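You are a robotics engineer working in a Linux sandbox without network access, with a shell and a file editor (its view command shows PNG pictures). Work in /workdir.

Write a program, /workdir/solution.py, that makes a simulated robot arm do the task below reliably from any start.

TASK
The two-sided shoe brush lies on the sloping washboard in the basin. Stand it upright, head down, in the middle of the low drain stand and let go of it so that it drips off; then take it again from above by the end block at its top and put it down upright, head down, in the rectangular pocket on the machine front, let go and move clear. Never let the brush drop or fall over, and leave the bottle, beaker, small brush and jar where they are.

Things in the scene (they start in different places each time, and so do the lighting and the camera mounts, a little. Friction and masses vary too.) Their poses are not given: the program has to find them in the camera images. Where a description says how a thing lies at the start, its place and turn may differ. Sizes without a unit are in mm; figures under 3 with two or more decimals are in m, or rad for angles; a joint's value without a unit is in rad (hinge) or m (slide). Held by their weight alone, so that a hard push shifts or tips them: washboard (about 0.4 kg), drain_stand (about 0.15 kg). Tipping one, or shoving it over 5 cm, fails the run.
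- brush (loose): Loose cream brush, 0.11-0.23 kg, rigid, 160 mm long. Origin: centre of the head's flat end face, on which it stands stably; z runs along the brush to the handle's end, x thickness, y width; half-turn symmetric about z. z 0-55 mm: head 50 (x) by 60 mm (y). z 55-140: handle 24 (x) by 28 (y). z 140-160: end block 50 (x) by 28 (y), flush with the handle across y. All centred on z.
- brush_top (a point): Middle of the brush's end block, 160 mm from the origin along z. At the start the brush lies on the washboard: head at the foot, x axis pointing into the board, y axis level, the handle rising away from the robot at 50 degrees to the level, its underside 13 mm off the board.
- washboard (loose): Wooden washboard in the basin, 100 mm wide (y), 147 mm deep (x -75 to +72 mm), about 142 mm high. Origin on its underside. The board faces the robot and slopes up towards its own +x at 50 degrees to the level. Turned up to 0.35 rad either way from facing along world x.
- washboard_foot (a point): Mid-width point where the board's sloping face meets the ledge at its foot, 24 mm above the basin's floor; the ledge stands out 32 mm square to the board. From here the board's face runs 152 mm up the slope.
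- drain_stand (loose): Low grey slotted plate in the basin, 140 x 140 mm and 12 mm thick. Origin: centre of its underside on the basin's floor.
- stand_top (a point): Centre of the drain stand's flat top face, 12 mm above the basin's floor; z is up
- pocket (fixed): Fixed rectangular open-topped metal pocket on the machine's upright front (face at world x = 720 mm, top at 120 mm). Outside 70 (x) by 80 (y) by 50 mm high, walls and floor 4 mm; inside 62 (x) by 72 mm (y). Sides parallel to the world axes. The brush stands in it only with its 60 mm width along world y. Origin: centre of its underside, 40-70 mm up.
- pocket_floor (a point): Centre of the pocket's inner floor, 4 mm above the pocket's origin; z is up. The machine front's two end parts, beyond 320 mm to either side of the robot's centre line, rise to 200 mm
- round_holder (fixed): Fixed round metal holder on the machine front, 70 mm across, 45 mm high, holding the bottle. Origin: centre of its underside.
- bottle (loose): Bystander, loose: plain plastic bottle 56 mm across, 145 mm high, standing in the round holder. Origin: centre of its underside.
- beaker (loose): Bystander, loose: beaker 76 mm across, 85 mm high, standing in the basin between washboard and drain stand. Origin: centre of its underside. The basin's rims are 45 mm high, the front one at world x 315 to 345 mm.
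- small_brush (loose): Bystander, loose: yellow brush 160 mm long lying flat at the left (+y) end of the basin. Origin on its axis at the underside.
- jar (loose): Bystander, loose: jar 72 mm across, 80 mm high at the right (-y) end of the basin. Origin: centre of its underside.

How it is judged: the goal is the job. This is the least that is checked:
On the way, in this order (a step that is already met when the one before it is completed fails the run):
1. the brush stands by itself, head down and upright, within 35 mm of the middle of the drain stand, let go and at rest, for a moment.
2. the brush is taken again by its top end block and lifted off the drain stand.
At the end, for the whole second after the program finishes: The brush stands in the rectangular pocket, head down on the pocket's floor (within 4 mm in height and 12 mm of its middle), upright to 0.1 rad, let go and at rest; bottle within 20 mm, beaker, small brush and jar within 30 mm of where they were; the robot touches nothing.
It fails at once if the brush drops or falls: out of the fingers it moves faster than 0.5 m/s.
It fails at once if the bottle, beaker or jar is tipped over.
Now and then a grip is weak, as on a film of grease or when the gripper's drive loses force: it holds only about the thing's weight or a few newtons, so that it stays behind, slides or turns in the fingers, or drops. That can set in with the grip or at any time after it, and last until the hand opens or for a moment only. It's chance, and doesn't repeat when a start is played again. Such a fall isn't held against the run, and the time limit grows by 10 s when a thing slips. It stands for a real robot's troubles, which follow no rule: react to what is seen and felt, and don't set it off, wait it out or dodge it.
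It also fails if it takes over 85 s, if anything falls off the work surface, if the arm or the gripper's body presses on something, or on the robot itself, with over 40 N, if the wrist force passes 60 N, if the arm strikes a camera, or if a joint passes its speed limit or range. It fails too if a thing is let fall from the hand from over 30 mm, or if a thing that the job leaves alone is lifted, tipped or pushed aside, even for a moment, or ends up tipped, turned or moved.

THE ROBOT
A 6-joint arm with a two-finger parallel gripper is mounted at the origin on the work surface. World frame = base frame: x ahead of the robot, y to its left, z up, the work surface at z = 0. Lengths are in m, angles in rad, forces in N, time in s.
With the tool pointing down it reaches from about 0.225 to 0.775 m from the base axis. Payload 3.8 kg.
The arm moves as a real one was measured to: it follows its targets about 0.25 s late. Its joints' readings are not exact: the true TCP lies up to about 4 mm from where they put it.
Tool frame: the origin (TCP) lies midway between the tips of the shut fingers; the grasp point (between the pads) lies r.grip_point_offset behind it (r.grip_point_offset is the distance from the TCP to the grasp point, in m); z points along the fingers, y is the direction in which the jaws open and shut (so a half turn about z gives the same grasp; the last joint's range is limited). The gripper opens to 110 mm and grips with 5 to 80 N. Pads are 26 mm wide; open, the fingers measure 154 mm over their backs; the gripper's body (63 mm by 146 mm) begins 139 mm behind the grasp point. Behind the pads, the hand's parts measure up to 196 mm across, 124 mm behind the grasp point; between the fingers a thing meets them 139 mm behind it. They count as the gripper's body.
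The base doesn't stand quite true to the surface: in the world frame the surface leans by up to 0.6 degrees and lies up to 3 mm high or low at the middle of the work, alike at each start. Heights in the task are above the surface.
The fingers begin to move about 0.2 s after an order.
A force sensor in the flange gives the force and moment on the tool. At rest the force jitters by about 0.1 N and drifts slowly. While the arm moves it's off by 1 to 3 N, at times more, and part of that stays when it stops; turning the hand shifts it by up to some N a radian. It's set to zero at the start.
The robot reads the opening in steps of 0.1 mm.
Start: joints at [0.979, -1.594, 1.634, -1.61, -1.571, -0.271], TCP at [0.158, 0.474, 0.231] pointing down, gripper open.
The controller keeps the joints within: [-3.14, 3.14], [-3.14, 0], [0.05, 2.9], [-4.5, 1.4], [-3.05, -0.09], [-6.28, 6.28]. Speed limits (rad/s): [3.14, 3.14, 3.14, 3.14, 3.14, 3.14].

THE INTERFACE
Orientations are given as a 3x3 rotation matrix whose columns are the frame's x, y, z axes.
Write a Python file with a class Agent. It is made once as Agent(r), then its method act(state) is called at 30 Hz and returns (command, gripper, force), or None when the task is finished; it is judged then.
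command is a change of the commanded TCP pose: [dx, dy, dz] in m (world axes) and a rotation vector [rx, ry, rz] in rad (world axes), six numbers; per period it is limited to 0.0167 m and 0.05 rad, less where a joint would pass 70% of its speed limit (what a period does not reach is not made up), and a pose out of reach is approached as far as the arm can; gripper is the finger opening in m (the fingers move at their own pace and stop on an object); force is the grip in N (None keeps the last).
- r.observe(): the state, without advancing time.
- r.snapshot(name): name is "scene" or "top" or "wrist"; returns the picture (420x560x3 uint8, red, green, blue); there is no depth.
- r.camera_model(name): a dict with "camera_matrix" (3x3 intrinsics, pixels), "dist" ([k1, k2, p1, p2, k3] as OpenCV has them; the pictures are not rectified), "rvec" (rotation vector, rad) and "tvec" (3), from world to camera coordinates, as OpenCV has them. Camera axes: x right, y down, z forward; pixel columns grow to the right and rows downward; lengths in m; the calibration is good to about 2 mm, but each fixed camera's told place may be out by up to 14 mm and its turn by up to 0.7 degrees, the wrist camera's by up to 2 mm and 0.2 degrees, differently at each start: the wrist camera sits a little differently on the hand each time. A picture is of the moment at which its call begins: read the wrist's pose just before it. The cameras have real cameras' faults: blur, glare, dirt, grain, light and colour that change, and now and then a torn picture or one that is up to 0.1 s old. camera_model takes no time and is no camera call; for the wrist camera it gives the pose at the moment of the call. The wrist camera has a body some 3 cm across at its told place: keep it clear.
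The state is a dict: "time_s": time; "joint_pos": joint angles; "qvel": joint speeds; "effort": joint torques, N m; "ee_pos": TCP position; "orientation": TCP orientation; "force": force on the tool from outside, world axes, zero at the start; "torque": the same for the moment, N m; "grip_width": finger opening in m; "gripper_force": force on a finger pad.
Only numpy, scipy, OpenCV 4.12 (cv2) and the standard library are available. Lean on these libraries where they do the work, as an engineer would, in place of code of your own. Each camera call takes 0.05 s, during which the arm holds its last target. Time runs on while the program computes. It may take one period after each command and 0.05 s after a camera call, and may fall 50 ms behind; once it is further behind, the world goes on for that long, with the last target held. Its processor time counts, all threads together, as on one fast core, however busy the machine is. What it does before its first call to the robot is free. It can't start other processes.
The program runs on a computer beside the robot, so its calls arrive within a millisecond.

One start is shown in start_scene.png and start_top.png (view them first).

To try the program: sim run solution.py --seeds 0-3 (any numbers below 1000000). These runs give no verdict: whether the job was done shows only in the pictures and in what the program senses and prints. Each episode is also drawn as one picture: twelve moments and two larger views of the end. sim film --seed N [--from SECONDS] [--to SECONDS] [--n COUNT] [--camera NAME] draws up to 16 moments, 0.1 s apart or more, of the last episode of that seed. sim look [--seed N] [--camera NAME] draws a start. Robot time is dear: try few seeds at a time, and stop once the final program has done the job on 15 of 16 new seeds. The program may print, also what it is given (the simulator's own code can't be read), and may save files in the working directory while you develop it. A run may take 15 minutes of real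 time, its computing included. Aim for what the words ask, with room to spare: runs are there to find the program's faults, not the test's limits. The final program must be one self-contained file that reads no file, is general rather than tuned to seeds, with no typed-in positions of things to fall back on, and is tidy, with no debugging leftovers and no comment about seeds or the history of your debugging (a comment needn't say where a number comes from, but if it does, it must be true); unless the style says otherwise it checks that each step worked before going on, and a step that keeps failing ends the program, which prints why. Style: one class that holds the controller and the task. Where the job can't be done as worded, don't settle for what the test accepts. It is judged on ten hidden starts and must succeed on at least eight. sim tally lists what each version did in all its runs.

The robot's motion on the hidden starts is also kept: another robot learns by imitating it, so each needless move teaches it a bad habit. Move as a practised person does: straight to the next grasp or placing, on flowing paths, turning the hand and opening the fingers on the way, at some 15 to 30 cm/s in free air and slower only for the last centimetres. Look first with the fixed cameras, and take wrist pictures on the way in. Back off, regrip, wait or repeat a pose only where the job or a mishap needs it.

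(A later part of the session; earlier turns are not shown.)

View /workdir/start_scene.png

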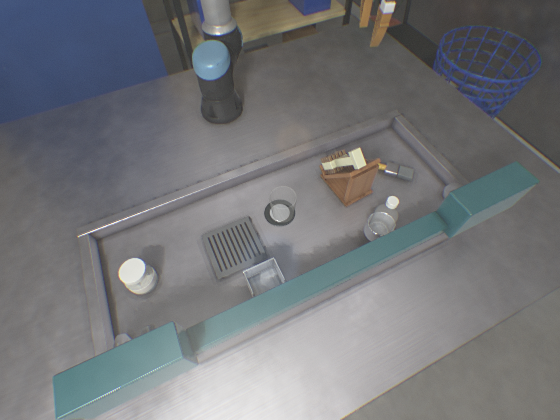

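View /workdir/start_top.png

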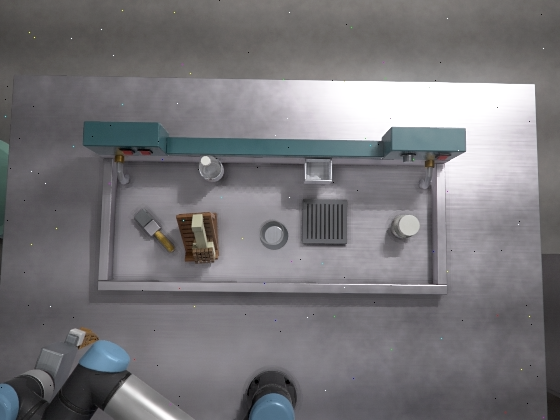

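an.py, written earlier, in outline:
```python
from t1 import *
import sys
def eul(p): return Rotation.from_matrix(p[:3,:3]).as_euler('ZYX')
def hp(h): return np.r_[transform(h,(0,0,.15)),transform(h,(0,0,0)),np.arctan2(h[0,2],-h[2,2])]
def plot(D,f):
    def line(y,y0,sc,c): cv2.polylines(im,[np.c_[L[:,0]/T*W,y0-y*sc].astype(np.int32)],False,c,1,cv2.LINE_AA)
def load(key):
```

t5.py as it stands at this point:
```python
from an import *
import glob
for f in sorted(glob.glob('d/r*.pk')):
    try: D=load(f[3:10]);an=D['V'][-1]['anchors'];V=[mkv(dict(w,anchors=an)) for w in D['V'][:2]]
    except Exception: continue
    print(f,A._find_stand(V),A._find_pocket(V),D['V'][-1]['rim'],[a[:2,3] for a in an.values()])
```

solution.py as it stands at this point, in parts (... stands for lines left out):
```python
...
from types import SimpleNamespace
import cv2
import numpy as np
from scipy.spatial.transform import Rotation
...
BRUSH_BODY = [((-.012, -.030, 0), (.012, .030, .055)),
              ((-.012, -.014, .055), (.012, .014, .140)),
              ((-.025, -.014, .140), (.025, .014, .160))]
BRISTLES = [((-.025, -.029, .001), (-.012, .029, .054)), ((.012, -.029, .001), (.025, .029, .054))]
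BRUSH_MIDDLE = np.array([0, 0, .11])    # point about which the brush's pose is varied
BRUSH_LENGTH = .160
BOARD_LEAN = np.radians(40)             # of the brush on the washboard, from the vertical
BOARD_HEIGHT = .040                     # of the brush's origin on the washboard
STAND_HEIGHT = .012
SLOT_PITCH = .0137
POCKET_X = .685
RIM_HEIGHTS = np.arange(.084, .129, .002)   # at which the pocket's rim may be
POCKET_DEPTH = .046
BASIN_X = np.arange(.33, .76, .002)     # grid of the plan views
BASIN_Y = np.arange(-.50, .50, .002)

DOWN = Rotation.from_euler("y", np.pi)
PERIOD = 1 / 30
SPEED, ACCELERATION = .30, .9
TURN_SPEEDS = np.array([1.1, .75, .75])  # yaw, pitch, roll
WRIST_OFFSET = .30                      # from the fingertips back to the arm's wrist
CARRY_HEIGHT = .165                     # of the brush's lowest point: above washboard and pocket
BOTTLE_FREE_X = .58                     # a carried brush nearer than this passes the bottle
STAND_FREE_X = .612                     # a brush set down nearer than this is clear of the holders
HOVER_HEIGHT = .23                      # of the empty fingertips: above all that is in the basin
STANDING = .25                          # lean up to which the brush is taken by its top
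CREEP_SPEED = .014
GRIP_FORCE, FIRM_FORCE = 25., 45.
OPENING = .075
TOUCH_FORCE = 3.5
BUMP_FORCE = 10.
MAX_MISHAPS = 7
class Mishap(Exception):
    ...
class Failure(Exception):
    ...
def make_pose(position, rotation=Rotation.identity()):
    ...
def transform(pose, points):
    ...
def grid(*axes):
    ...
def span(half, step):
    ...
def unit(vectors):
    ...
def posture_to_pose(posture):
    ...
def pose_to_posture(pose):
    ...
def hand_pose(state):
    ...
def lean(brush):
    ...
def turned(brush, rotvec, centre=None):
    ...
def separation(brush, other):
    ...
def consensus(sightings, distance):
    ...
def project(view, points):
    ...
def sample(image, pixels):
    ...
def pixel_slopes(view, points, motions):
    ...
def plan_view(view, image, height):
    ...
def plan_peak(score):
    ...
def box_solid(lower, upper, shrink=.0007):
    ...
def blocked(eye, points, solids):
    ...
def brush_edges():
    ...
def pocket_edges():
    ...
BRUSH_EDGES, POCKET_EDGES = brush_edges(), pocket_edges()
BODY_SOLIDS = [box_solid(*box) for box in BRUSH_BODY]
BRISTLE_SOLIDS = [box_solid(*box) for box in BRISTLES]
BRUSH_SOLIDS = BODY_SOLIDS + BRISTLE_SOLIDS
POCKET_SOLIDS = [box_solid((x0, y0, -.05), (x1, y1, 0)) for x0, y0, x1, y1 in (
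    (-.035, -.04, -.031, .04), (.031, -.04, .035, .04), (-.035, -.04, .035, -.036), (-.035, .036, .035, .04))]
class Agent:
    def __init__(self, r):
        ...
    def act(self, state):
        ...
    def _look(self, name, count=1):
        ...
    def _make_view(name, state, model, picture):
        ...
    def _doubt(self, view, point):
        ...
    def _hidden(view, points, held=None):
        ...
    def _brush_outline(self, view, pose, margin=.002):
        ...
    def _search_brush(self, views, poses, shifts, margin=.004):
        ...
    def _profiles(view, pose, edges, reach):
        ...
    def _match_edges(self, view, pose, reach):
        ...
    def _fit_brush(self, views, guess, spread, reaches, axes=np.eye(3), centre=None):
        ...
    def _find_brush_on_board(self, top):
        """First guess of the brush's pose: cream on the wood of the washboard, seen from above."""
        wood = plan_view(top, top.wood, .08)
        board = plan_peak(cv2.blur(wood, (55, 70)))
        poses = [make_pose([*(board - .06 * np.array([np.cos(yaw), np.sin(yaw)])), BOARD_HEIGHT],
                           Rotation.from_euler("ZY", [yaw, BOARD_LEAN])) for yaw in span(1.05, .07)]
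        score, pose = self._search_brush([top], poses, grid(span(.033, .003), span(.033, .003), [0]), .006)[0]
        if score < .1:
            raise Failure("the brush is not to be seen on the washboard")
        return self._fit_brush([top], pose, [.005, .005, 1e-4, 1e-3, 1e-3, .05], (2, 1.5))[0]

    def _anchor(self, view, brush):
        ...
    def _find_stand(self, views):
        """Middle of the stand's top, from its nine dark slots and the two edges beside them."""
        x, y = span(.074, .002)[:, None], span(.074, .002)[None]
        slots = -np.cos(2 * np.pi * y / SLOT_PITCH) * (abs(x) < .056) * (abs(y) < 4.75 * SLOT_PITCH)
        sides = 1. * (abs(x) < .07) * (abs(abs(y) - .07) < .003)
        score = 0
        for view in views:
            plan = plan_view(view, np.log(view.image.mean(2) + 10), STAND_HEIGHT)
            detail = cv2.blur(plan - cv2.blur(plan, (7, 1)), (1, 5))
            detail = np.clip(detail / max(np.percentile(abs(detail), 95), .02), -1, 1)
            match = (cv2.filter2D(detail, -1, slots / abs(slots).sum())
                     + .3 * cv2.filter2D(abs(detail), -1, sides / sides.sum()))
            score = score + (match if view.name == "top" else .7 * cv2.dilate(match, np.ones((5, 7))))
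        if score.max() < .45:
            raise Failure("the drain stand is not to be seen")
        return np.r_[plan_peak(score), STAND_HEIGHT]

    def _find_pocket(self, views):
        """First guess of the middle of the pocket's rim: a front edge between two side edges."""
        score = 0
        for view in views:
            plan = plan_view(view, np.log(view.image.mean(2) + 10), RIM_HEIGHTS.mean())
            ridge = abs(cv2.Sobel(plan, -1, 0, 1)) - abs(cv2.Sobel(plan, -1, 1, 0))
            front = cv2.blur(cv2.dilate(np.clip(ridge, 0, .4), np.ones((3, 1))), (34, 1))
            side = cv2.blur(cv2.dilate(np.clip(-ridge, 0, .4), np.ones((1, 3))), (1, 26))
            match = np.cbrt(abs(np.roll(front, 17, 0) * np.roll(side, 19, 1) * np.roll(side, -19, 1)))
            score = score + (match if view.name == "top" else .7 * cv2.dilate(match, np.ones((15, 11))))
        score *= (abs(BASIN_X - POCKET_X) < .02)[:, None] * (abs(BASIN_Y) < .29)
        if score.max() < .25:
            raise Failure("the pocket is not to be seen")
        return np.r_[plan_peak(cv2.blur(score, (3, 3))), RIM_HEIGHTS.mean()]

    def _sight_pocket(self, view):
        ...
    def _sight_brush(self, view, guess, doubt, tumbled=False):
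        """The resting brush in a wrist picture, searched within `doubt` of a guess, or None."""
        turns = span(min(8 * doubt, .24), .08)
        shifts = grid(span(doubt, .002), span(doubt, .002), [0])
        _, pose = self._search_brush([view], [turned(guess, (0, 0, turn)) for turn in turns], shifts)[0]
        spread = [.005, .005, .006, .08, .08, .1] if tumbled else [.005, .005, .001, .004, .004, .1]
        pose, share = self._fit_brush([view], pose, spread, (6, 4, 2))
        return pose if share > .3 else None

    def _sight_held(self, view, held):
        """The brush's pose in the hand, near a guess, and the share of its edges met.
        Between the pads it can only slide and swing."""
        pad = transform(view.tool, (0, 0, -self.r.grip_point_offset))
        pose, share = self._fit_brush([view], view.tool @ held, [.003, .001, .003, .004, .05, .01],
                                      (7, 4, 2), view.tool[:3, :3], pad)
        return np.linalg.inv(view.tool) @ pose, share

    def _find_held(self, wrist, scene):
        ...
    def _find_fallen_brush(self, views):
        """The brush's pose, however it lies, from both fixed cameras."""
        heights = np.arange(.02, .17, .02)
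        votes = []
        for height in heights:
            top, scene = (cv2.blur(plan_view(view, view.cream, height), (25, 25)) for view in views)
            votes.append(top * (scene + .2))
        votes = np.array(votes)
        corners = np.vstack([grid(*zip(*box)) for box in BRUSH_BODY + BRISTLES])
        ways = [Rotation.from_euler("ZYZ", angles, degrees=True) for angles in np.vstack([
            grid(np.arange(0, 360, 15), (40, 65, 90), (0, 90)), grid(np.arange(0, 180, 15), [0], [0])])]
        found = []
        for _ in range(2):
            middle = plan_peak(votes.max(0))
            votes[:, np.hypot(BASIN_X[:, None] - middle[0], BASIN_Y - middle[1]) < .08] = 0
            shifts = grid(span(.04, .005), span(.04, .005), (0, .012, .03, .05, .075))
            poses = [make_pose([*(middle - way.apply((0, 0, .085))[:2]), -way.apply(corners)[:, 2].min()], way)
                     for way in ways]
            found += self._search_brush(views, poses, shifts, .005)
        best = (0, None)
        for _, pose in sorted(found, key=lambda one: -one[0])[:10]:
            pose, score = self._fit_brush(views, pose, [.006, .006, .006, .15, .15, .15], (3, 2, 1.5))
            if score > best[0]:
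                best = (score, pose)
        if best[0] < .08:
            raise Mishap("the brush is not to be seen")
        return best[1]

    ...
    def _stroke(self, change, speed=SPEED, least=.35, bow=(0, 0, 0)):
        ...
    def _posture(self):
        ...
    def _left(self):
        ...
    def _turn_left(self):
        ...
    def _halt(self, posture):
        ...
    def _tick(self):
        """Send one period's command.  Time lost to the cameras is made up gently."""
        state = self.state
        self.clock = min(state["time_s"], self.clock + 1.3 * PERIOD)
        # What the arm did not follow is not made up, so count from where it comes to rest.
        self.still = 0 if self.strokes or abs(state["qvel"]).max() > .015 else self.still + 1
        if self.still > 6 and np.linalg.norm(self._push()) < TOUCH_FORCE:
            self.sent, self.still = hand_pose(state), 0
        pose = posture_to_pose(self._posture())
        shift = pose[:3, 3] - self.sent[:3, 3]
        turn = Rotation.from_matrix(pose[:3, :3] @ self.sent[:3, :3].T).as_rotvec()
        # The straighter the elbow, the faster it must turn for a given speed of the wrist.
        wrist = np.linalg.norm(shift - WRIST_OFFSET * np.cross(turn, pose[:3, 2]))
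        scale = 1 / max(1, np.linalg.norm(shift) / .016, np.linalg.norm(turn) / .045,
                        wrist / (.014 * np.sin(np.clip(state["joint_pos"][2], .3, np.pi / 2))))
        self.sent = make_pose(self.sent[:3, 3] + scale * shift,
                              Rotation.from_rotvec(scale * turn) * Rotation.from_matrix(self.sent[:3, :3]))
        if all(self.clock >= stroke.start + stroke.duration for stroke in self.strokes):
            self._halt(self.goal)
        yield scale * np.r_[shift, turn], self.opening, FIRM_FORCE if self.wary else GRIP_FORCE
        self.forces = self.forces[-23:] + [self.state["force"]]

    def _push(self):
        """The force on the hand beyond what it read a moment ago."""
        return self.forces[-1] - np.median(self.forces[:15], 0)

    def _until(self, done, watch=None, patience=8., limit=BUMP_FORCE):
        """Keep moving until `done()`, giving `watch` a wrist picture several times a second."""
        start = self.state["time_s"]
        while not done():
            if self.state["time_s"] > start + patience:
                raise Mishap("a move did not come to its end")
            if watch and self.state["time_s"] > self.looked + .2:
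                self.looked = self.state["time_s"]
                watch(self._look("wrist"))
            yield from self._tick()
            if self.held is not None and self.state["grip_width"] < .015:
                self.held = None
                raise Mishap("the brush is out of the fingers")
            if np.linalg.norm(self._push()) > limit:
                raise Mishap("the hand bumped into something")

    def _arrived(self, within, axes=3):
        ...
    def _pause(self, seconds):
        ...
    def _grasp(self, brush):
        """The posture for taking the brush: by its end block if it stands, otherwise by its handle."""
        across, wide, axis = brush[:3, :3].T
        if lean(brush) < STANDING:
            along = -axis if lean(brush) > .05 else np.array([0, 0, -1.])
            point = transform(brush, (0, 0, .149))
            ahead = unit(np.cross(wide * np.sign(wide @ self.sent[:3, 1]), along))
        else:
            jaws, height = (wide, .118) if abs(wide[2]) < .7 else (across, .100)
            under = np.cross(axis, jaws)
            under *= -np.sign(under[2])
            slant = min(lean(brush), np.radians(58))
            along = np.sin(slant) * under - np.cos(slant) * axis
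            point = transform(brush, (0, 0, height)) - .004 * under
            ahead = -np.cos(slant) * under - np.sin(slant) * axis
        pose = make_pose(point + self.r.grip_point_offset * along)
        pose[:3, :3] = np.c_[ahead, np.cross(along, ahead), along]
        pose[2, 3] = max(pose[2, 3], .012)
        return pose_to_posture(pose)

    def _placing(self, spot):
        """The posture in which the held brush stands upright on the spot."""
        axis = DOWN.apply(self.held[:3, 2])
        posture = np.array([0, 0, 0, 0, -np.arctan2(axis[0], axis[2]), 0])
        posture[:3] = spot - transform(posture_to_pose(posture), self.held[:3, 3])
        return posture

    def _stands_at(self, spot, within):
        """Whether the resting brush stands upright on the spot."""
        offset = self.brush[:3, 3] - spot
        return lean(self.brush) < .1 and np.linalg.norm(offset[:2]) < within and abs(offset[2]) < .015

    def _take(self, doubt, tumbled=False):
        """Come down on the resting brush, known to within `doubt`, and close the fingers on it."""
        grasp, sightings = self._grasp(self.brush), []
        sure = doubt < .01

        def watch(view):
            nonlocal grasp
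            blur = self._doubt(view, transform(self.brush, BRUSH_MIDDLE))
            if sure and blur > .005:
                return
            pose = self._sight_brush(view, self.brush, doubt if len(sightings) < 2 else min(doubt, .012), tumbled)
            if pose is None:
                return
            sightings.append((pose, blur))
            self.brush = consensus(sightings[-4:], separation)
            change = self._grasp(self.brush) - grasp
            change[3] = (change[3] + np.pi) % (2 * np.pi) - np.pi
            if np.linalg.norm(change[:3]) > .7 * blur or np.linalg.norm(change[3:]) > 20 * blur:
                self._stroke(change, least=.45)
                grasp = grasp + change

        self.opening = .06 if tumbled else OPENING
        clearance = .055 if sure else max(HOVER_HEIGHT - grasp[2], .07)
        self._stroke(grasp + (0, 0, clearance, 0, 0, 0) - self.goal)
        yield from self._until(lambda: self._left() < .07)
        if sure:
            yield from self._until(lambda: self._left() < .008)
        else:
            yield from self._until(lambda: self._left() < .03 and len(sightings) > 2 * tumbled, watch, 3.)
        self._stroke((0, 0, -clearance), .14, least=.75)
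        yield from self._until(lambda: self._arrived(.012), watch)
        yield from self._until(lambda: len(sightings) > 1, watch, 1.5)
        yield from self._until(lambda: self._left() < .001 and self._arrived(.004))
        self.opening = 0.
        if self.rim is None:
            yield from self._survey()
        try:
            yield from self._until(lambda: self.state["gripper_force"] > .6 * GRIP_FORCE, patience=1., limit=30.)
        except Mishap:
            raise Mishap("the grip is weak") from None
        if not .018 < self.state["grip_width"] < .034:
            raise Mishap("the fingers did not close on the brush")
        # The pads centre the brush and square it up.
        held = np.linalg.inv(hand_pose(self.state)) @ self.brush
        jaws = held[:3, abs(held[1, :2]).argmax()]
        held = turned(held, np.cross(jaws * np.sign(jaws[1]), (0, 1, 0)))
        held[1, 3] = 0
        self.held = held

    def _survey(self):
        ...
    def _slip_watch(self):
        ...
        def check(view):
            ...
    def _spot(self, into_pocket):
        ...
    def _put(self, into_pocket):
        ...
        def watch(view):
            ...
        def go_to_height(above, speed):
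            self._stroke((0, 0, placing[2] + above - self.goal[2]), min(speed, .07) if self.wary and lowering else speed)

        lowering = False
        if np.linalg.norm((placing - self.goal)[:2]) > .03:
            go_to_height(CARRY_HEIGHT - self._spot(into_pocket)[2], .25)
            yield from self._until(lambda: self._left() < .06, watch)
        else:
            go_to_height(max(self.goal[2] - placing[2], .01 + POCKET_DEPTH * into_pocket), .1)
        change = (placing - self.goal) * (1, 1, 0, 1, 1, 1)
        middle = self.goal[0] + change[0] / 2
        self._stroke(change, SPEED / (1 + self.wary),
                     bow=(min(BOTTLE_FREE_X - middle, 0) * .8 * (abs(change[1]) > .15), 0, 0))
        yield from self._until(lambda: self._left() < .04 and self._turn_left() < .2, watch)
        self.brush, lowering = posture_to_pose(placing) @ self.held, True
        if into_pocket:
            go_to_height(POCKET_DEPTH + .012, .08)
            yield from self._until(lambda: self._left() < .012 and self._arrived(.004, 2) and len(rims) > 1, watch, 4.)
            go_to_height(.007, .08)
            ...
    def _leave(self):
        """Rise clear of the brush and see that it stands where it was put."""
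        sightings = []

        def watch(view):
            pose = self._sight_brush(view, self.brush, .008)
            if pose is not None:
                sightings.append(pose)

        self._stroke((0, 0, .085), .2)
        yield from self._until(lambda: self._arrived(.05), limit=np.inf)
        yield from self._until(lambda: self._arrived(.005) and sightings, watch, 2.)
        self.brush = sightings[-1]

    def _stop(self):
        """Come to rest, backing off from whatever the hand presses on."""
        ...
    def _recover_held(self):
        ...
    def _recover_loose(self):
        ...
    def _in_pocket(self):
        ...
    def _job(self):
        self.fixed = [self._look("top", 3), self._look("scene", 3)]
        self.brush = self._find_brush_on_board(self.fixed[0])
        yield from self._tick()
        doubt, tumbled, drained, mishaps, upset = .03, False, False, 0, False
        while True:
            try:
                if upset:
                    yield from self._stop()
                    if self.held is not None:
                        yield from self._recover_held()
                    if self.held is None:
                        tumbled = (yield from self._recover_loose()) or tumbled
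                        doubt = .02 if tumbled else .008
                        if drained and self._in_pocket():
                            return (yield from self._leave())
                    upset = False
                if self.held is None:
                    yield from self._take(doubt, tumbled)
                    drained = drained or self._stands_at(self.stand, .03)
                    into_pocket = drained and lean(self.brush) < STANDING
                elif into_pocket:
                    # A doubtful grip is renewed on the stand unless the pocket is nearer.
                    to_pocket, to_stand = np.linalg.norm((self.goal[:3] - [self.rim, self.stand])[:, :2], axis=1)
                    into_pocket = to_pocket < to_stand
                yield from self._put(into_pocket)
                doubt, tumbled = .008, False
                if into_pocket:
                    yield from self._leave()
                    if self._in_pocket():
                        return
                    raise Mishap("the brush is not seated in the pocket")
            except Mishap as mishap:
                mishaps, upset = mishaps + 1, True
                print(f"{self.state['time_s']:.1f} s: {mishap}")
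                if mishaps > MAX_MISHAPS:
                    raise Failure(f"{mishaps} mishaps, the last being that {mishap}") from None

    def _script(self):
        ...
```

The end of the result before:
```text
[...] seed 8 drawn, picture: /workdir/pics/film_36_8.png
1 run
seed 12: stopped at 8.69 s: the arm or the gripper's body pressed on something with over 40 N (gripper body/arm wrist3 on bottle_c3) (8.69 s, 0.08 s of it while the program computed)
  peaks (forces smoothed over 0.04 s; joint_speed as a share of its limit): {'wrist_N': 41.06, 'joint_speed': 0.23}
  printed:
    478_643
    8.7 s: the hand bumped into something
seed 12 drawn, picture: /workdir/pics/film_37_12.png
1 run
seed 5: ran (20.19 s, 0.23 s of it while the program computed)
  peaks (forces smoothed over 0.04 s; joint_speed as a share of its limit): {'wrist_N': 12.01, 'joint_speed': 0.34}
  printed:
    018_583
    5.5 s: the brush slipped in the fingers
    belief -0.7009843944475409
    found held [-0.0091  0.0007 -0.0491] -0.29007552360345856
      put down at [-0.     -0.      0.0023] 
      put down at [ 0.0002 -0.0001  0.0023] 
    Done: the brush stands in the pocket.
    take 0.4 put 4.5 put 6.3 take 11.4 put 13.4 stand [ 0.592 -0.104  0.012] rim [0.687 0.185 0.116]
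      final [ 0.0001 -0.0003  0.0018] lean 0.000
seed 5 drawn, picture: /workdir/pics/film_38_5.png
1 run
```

```bash
cd /workdir; python3 an.py 018_583 4 10 | cut -c1-130; python3 -c "
import cv2,numpy as np
a=[cv2.imread('pics/film_%s.png'%k) for k in ('35_3','36_8')];cv2.imwrite('pics/c.png',np.hstack(a))"
```

View /workdir/pics/c.png

```text
4.51 z0.116  H [-0.0108  0.0007 -0.0491  0.0304  0.0005  0.0951 -0.278 ] 0.44 P [0.687 0.184 0.116] [-0.0134 -0.0481 -0.301 ]
4.72 z0.116  H [-0.0129  0.0006 -0.0476  0.031   0.0004  0.0959 -0.297 ] 0.39 P [0.686 0.184 0.112] [-0.0134 -0.0481 -0.301 ]
4.94 z0.130  H [-0.0108  0.0007 -0.0491  0.0303  0.0004  0.0951 -0.2775] 0.56 P [0.685 0.189 0.108] [-0.0134 -0.0481 -0.301 ]
5.16 z0.165  H [-0.0137  0.0006 -0.0478  0.0314  0.0004  0.0952 -0.3053] 0.40 [-0.0134 -0.0481 -0.301 ]
5.24 z0.183  H [-0.0131  0.0005 -0.0478  0.0315  0.0004  0.0954 -0.3018] 0.37 [-0.0134 -0.0481 -0.301 ]
5.46 z0.221  H [-0.0159  0.0005 -0.0468  0.0317  0.0004  0.0955 -0.3235] 0.46 [-0.0134 -0.0481 -0.301 ]
5.54 z0.235  H [-0.0159  0.0005 -0.0469  0.031   0.0004  0.0956 -0.3177] 0.43 [-0.0134 -0.0481 -0.301 ]
5.99 z0.263  H [-0.0091  0.0007 -0.0491  0.0338  0.0008  0.0946 -0.2901] 1.00 [-0.0237 -0.0406 -0.701 ]
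6.26 z0.264  H [-0.0095  0.0009 -0.0499  0.0326  0.001   0.0941 -0.2847] 0.81 P [0.688 0.184 0.116] [-0.0091 -0.0491 -0.2901]
6.47 z0.264  H [-0.0095  0.001  -0.0499  0.0326  0.0011  0.094  -0.2848] 0.73 P [0.688 0.184 0.116] [-0.0091 -0.0491 -0.2901]
6.69 z0.264  H [-0.0097  0.001  -0.05    0.0315  0.0012  0.0942 -0.2778] 0.73 P [0.688 0.184 0.116] [-0.0091 -0.0491 -0.2901]
6.91 z0.265  H [-0.0094  0.001  -0.0496  0.0317  0.0012  0.0946 -0.2775] 0.73 P [0.689 0.184 0.116] [-0.0091 -0.0491 -0.2901]
7.12 z0.265  H [-0.0094  0.001  -0.0497  0.0322  0.0012  0.0944 -0.2813] 0.74 P [0.69  0.184 0.116] [-0.0091 -0.0491 -0.2901]
7.34 z0.265  H [-0.0094  0.001  -0.0496  0.0318  0.0012  0.0946 -0.2785] 0.76 P [0.689 0.182 0.116] [-0.0091 -0.0491 -0.2901]
7.56 z0.265  H [-0.0089  0.0008 -0.0488  0.0291  0.0009  0.0963 -0.2567] 0.67 P [0.691 0.187 0.116] [-0.0091 -0.0491 -0.2901]
7.78 z0.265  H [-0.0087  0.0009 -0.0486  0.0324  0.001   0.0957 -0.2776] 0.52 [-0.0091 -0.0491 -0.2901]
7.99 z0.264  H [-0.0095  0.0007 -0.05    0.0336  0.0007  0.0936 -0.2918] 0.55 [-0.0091 -0.0491 -0.2901]
8.21 z0.261  H [-0.0093  0.0006 -0.0497  0.0341  0.0006  0.0939 -0.294 ] 0.56 [-0.0091 -0.0491 -0.2901]
8.43 z0.254  H [-0.0095  0.0007 -0.0498  0.0341  0.0007  0.0937 -0.2943] 0.63 [-0.0091 -0.0491 -0.2901]
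8.64 z0.245  H [-0.0094  0.0006 -0.0498  0.035   0.0006  0.0935 -0.3002] 0.68 [-0.0091 -0.0491 -0.2901]
8.86 z0.233  H [-0.0094  0.0006 -0.0497  0.0347  0.0005  0.0936 -0.2983] 0.62 [-0.0091 -0.0491 -0.2901]
9.07 z0.220  H [-0.0094  0.0006 -0.0497  0.0348  0.0006  0.0936 -0.2988] 0.59 [-0.0091 -0.0491 -0.2901]
9.29 z0.205  H [-0.0092  0.0006 -0.0495  0.0341  0.0006  0.0941 -0.2932] 0.58 [-0.0091 -0.0491 -0.2901]
9.51 z0.190  H [-0.0092  0.0006 -0.0494  0.0341  0.0006  0.0942 -0.2931] 0.54 [-0.0091 -0.0491 -0.2901]
9.72 z0.175  H [-0.0091  0.0005 -0.0494  0.0344  0.0005  0.0942 -0.2943] 0.56 [-0.0091 -0.0491 -0.2901]
9.94 z0.161  H [-0.0091  0.0006 -0.0492  0.0337  0.0006  0.0946 -0.2893] 0.54 [-0.0091 -0.0491 -0.2901]
```

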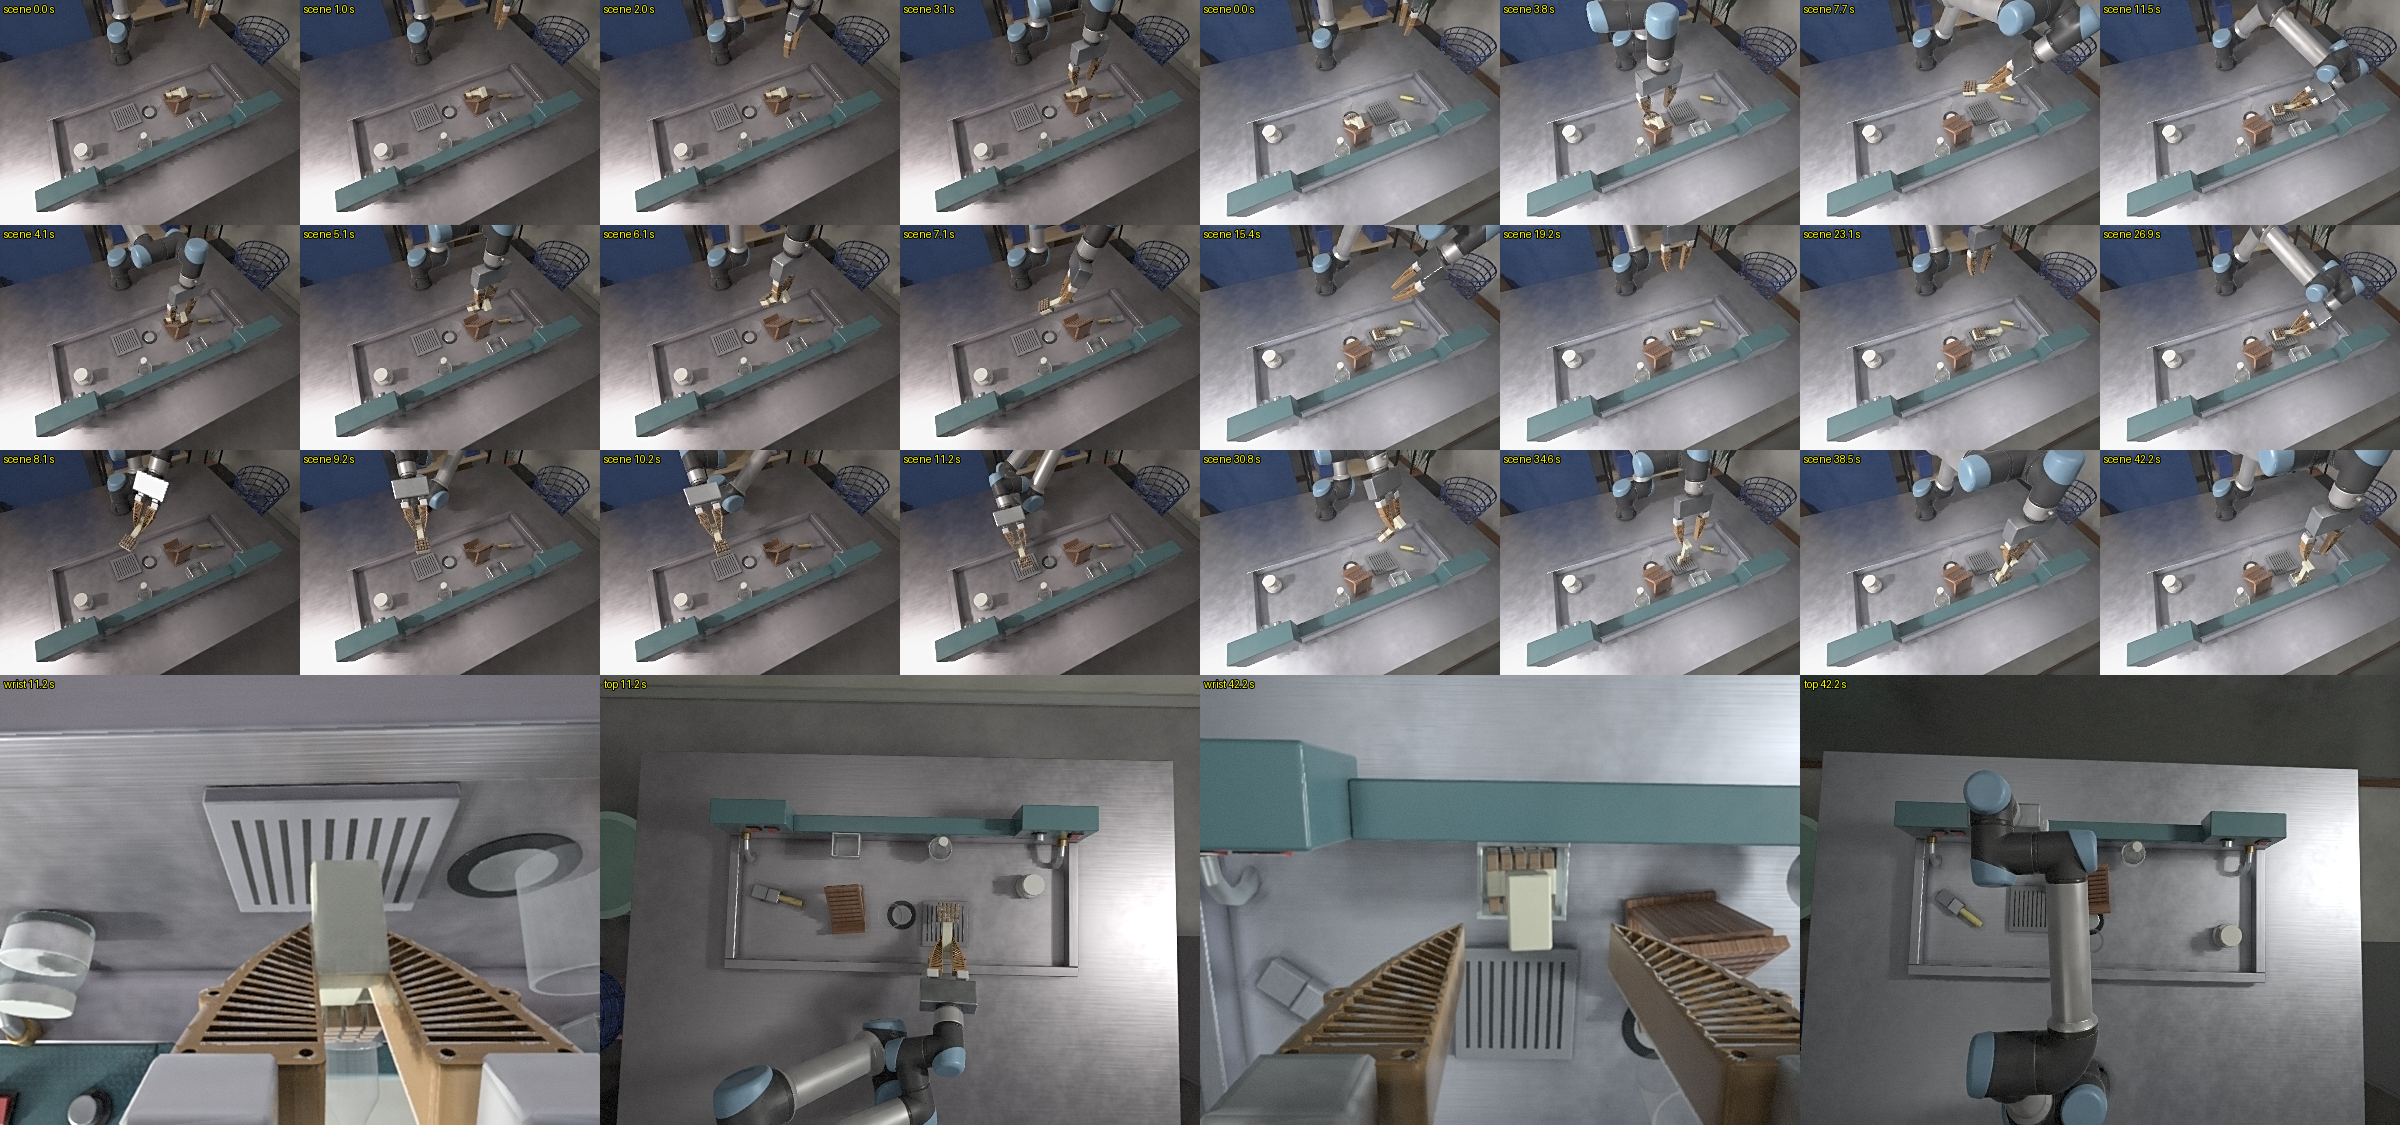

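```bash
cd /workdir; python3 - <<'E'
exec(open('ed.py').read())
sub('''WRIST_OFFSET = .30                      # from the fingertips back to the arm's wrist
''','''WRIST_OFFSET = .24                      # from the fingertips back to the arm's wrist
WRIST_ROOM = .335                       # a low wrist nearer to the base's axis may touch the base
''')
sub('wrist / (.014 *','wrist / (.0135 *')
sub('''def lean(''','''def wrist_radius(posture):
    return np.linalg.norm(transform(posture_to_pose(posture), (0, 0, -WRIST_OFFSET))[:2])


def lean(''')
between('        posture = np.array([0, 0, 0, 0, -np.arctan2','    def _stands_at','''        for yaw in -np.sign(spot[1]) * np.arange(0, 1.3, .15):  # a tilted hand may have to swing aside
            posture = np.array([0, 0, 0, yaw, -np.arctan2(axis[0], axis[2]), 0])
            posture[:3] = spot - transform(posture_to_pose(posture), self.held[:3, 3])
            if wrist_radius(posture) > WRIST_ROOM:
                break
        return posture

''')
sub('np.radians(58)','np.radians(64)')
sub('''        sure = doubt < .01
''','''        sure = doubt < .01
        if wrist_radius(grasp) < WRIST_ROOM - .02:
            raise Failure("the brush lies too near the robot's base to be taken")
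''')
sub('self._stroke((0, 0, -clearance), .14, least=.75)','self._stroke((0, 0, -clearance), .07 if tumbled else .14, least=.75)')
sub('(7, 4, 2), view.tool','(10, 5, 2), view.tool')
sub('shifts = grid(span(.04, .005), span(.04, .005), (0, .012, .03, .05, .075))','shifts = grid(span(.036, .006), span(.036, .006), (0, .012, .035, .065))')
sub('def _until(self, done, watch=None, patience=8., limit=BUMP_FORCE):','def _until(self, done, watch=None, patience=8., limit=BUMP_FORCE, why="a move did not come to its end"):')
sub('raise Mishap("a move did not come to its end")','raise Mishap(why)')
sub('''len(sightings) > 2 * tumbled, watch, 3.)''','''len(sightings) > 2 * tumbled, watch, 3., why=unseen)''')
sub('''len(sightings) > 1, watch, 1.5)''','''len(sightings) > 1, watch, 1.5, why=unseen)''')
sub('''        sure = doubt < .01
''','''        sure, unseen = doubt < .01, "the brush is not where it was expected"
''')
between('''        try:
            yield from self._until(lambda: self.state["gripper_force"]''','        if not .018','''        yield from self._until(lambda: self.state["gripper_force"] > .6 * GRIP_FORCE or self.state["grip_width"] < .015,
                               patience=1., limit=3 * BUMP_FORCE, why="the grip is weak")
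''')
sub('''len(rims) > 1, watch, 4.)''','''len(rims) > 1,
                                   watch, 4., why="the pocket is not where it was expected")''')
sub('''        self._stroke((0, 0, .085), .2)
''','''        self._stroke((0, 0, max(self.brush[2, 3] + BRUSH_LENGTH + .055 - self.goal[2], 0)), .2)
''')
sub('''and sightings, watch, 2.)''','''and sightings, watch, 2.,
                               why="the brush does not stand where it was put")''')
sub('''                            return (yield from self._leave())
''','''                            if not tumbled:
                                yield from self._leave()
                            return
''')
save()
E
cat > t5.py <<'E'
from an import *
import glob,re,solution
src=open('solution.py').read()
src=src.replace('        if score.max() < .45','        self.m=[score.max(),(score*(np.hypot(BASIN_X[:,None]-plan_peak(score)[0],BASIN_Y-plan_peak(score)[1])>.07)).max()]\n        if score.max() < .45').replace('        if score.max() < .25','        self.m+=[score.max(),(score*(abs(BASIN_Y-plan_peak(score)[1])>.03)).max()]\n        if score.max() < .25').replace('        if score < .1:','        self.b=score\n        if score < .1:').replace('        return pose if share > .3','        self.sh=share\n        return pose if share > .3')
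G={};exec(src,G);B=G['Agent'].__new__(G['Agent'])
for f in sorted(glob.glob('d/r*.pk')):
    try: D=load(f[3:10]);an=D['V'][-1]['anchors'];V=[mkv(dict(w,anchors=an)) for w in D['V'][:2]]
    except Exception: continue
    B._find_stand(V);B._find_pocket(V);B._find_brush_on_board(V[0]);sh=[]
    for w in D['V']:
        if any(k=='brush' for k,o in w['res']): B._sight_brush(mkv(w),w['brush'],.02);sh.append(B.sh)
    print(f[3:10],np.round(B.m+[B.b],2),np.round(sh,2))
E
python3 t5.py
```

```text
010_740 [1.79 0.79 0.68 0.31 1.08] [0.59 0.6  0.66 0.71 0.65 0.61 0.71 0.68 0.59 0.73 0.75 0.64 0.72 0.7  0.72 0.73 0.64 0.77 0.67]
018_583 [1.65 0.8  0.65 0.4  1.1 ] [0.52 0.49 0.58 0.63 0.72 0.68 0.72 0.47 0.53 0.58 0.61 0.38 0.57]
123_385 [1.71 0.88 0.65 0.31 0.52] [0.55 0.64 0.57 0.71 0.69 0.76 0.66 0.69 0.68 0.78 0.76 0.73 0.72 0.7 ]
320_812 [1.46 0.87 0.65 0.27 0.89] [0.3  0.55 0.48 0.54 0.71 0.73 0.71 0.7  0.68 0.7  0.68 0.64 0.58 0.67]
358_248 [1.73 0.92 0.63 0.37 1.02] [0.54 0.52 0.63 0.65 0.68 0.67 0.66 0.67 0.75 0.75 0.72 0.63 0.69]
478_643 [1.7  0.98 0.67 0.29 0.92] [0.48 0.51 0.48 0.54 0.7  0.69 0.62 0.59]
553_936 [1.77 0.83 0.68 0.4  1.01] [0.46 0.51 0.58 0.61 0.72 0.72 0.68 0.7  0.66 0.53 0.66 0.66 0.68 0.59]
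635_192 [1.45 0.81 0.68 0.42 1.08] [0.5  0.54 0.43 0.6  0.69 0.68 0.67 0.7  0.62 0.68 0.67 0.55 0.58 0.64]
701_646 [1.64 0.79 0.64 0.35 1.12] [0.49 0.42 0.46 0.7  0.76 0.78 0.69]
902_767 [1.59 0.86 0.68 0.48 1.11] [0.48 0.57 0.65 0.75 0.7  0.7  0.69 0.62]
920_340 [1.73 0.97 0.67 0.43 1.07] [0.42 0.6  0.54 0.72 0.75 0.78 0.7  0.65 0.24 0.54 0.37 0.37 0.49 0.59 0.57 0.78 0.74 0.72 0.71 0.67 0.62 0.67 0.57 0.64 0.69 0.68 0.66 0.65]
```

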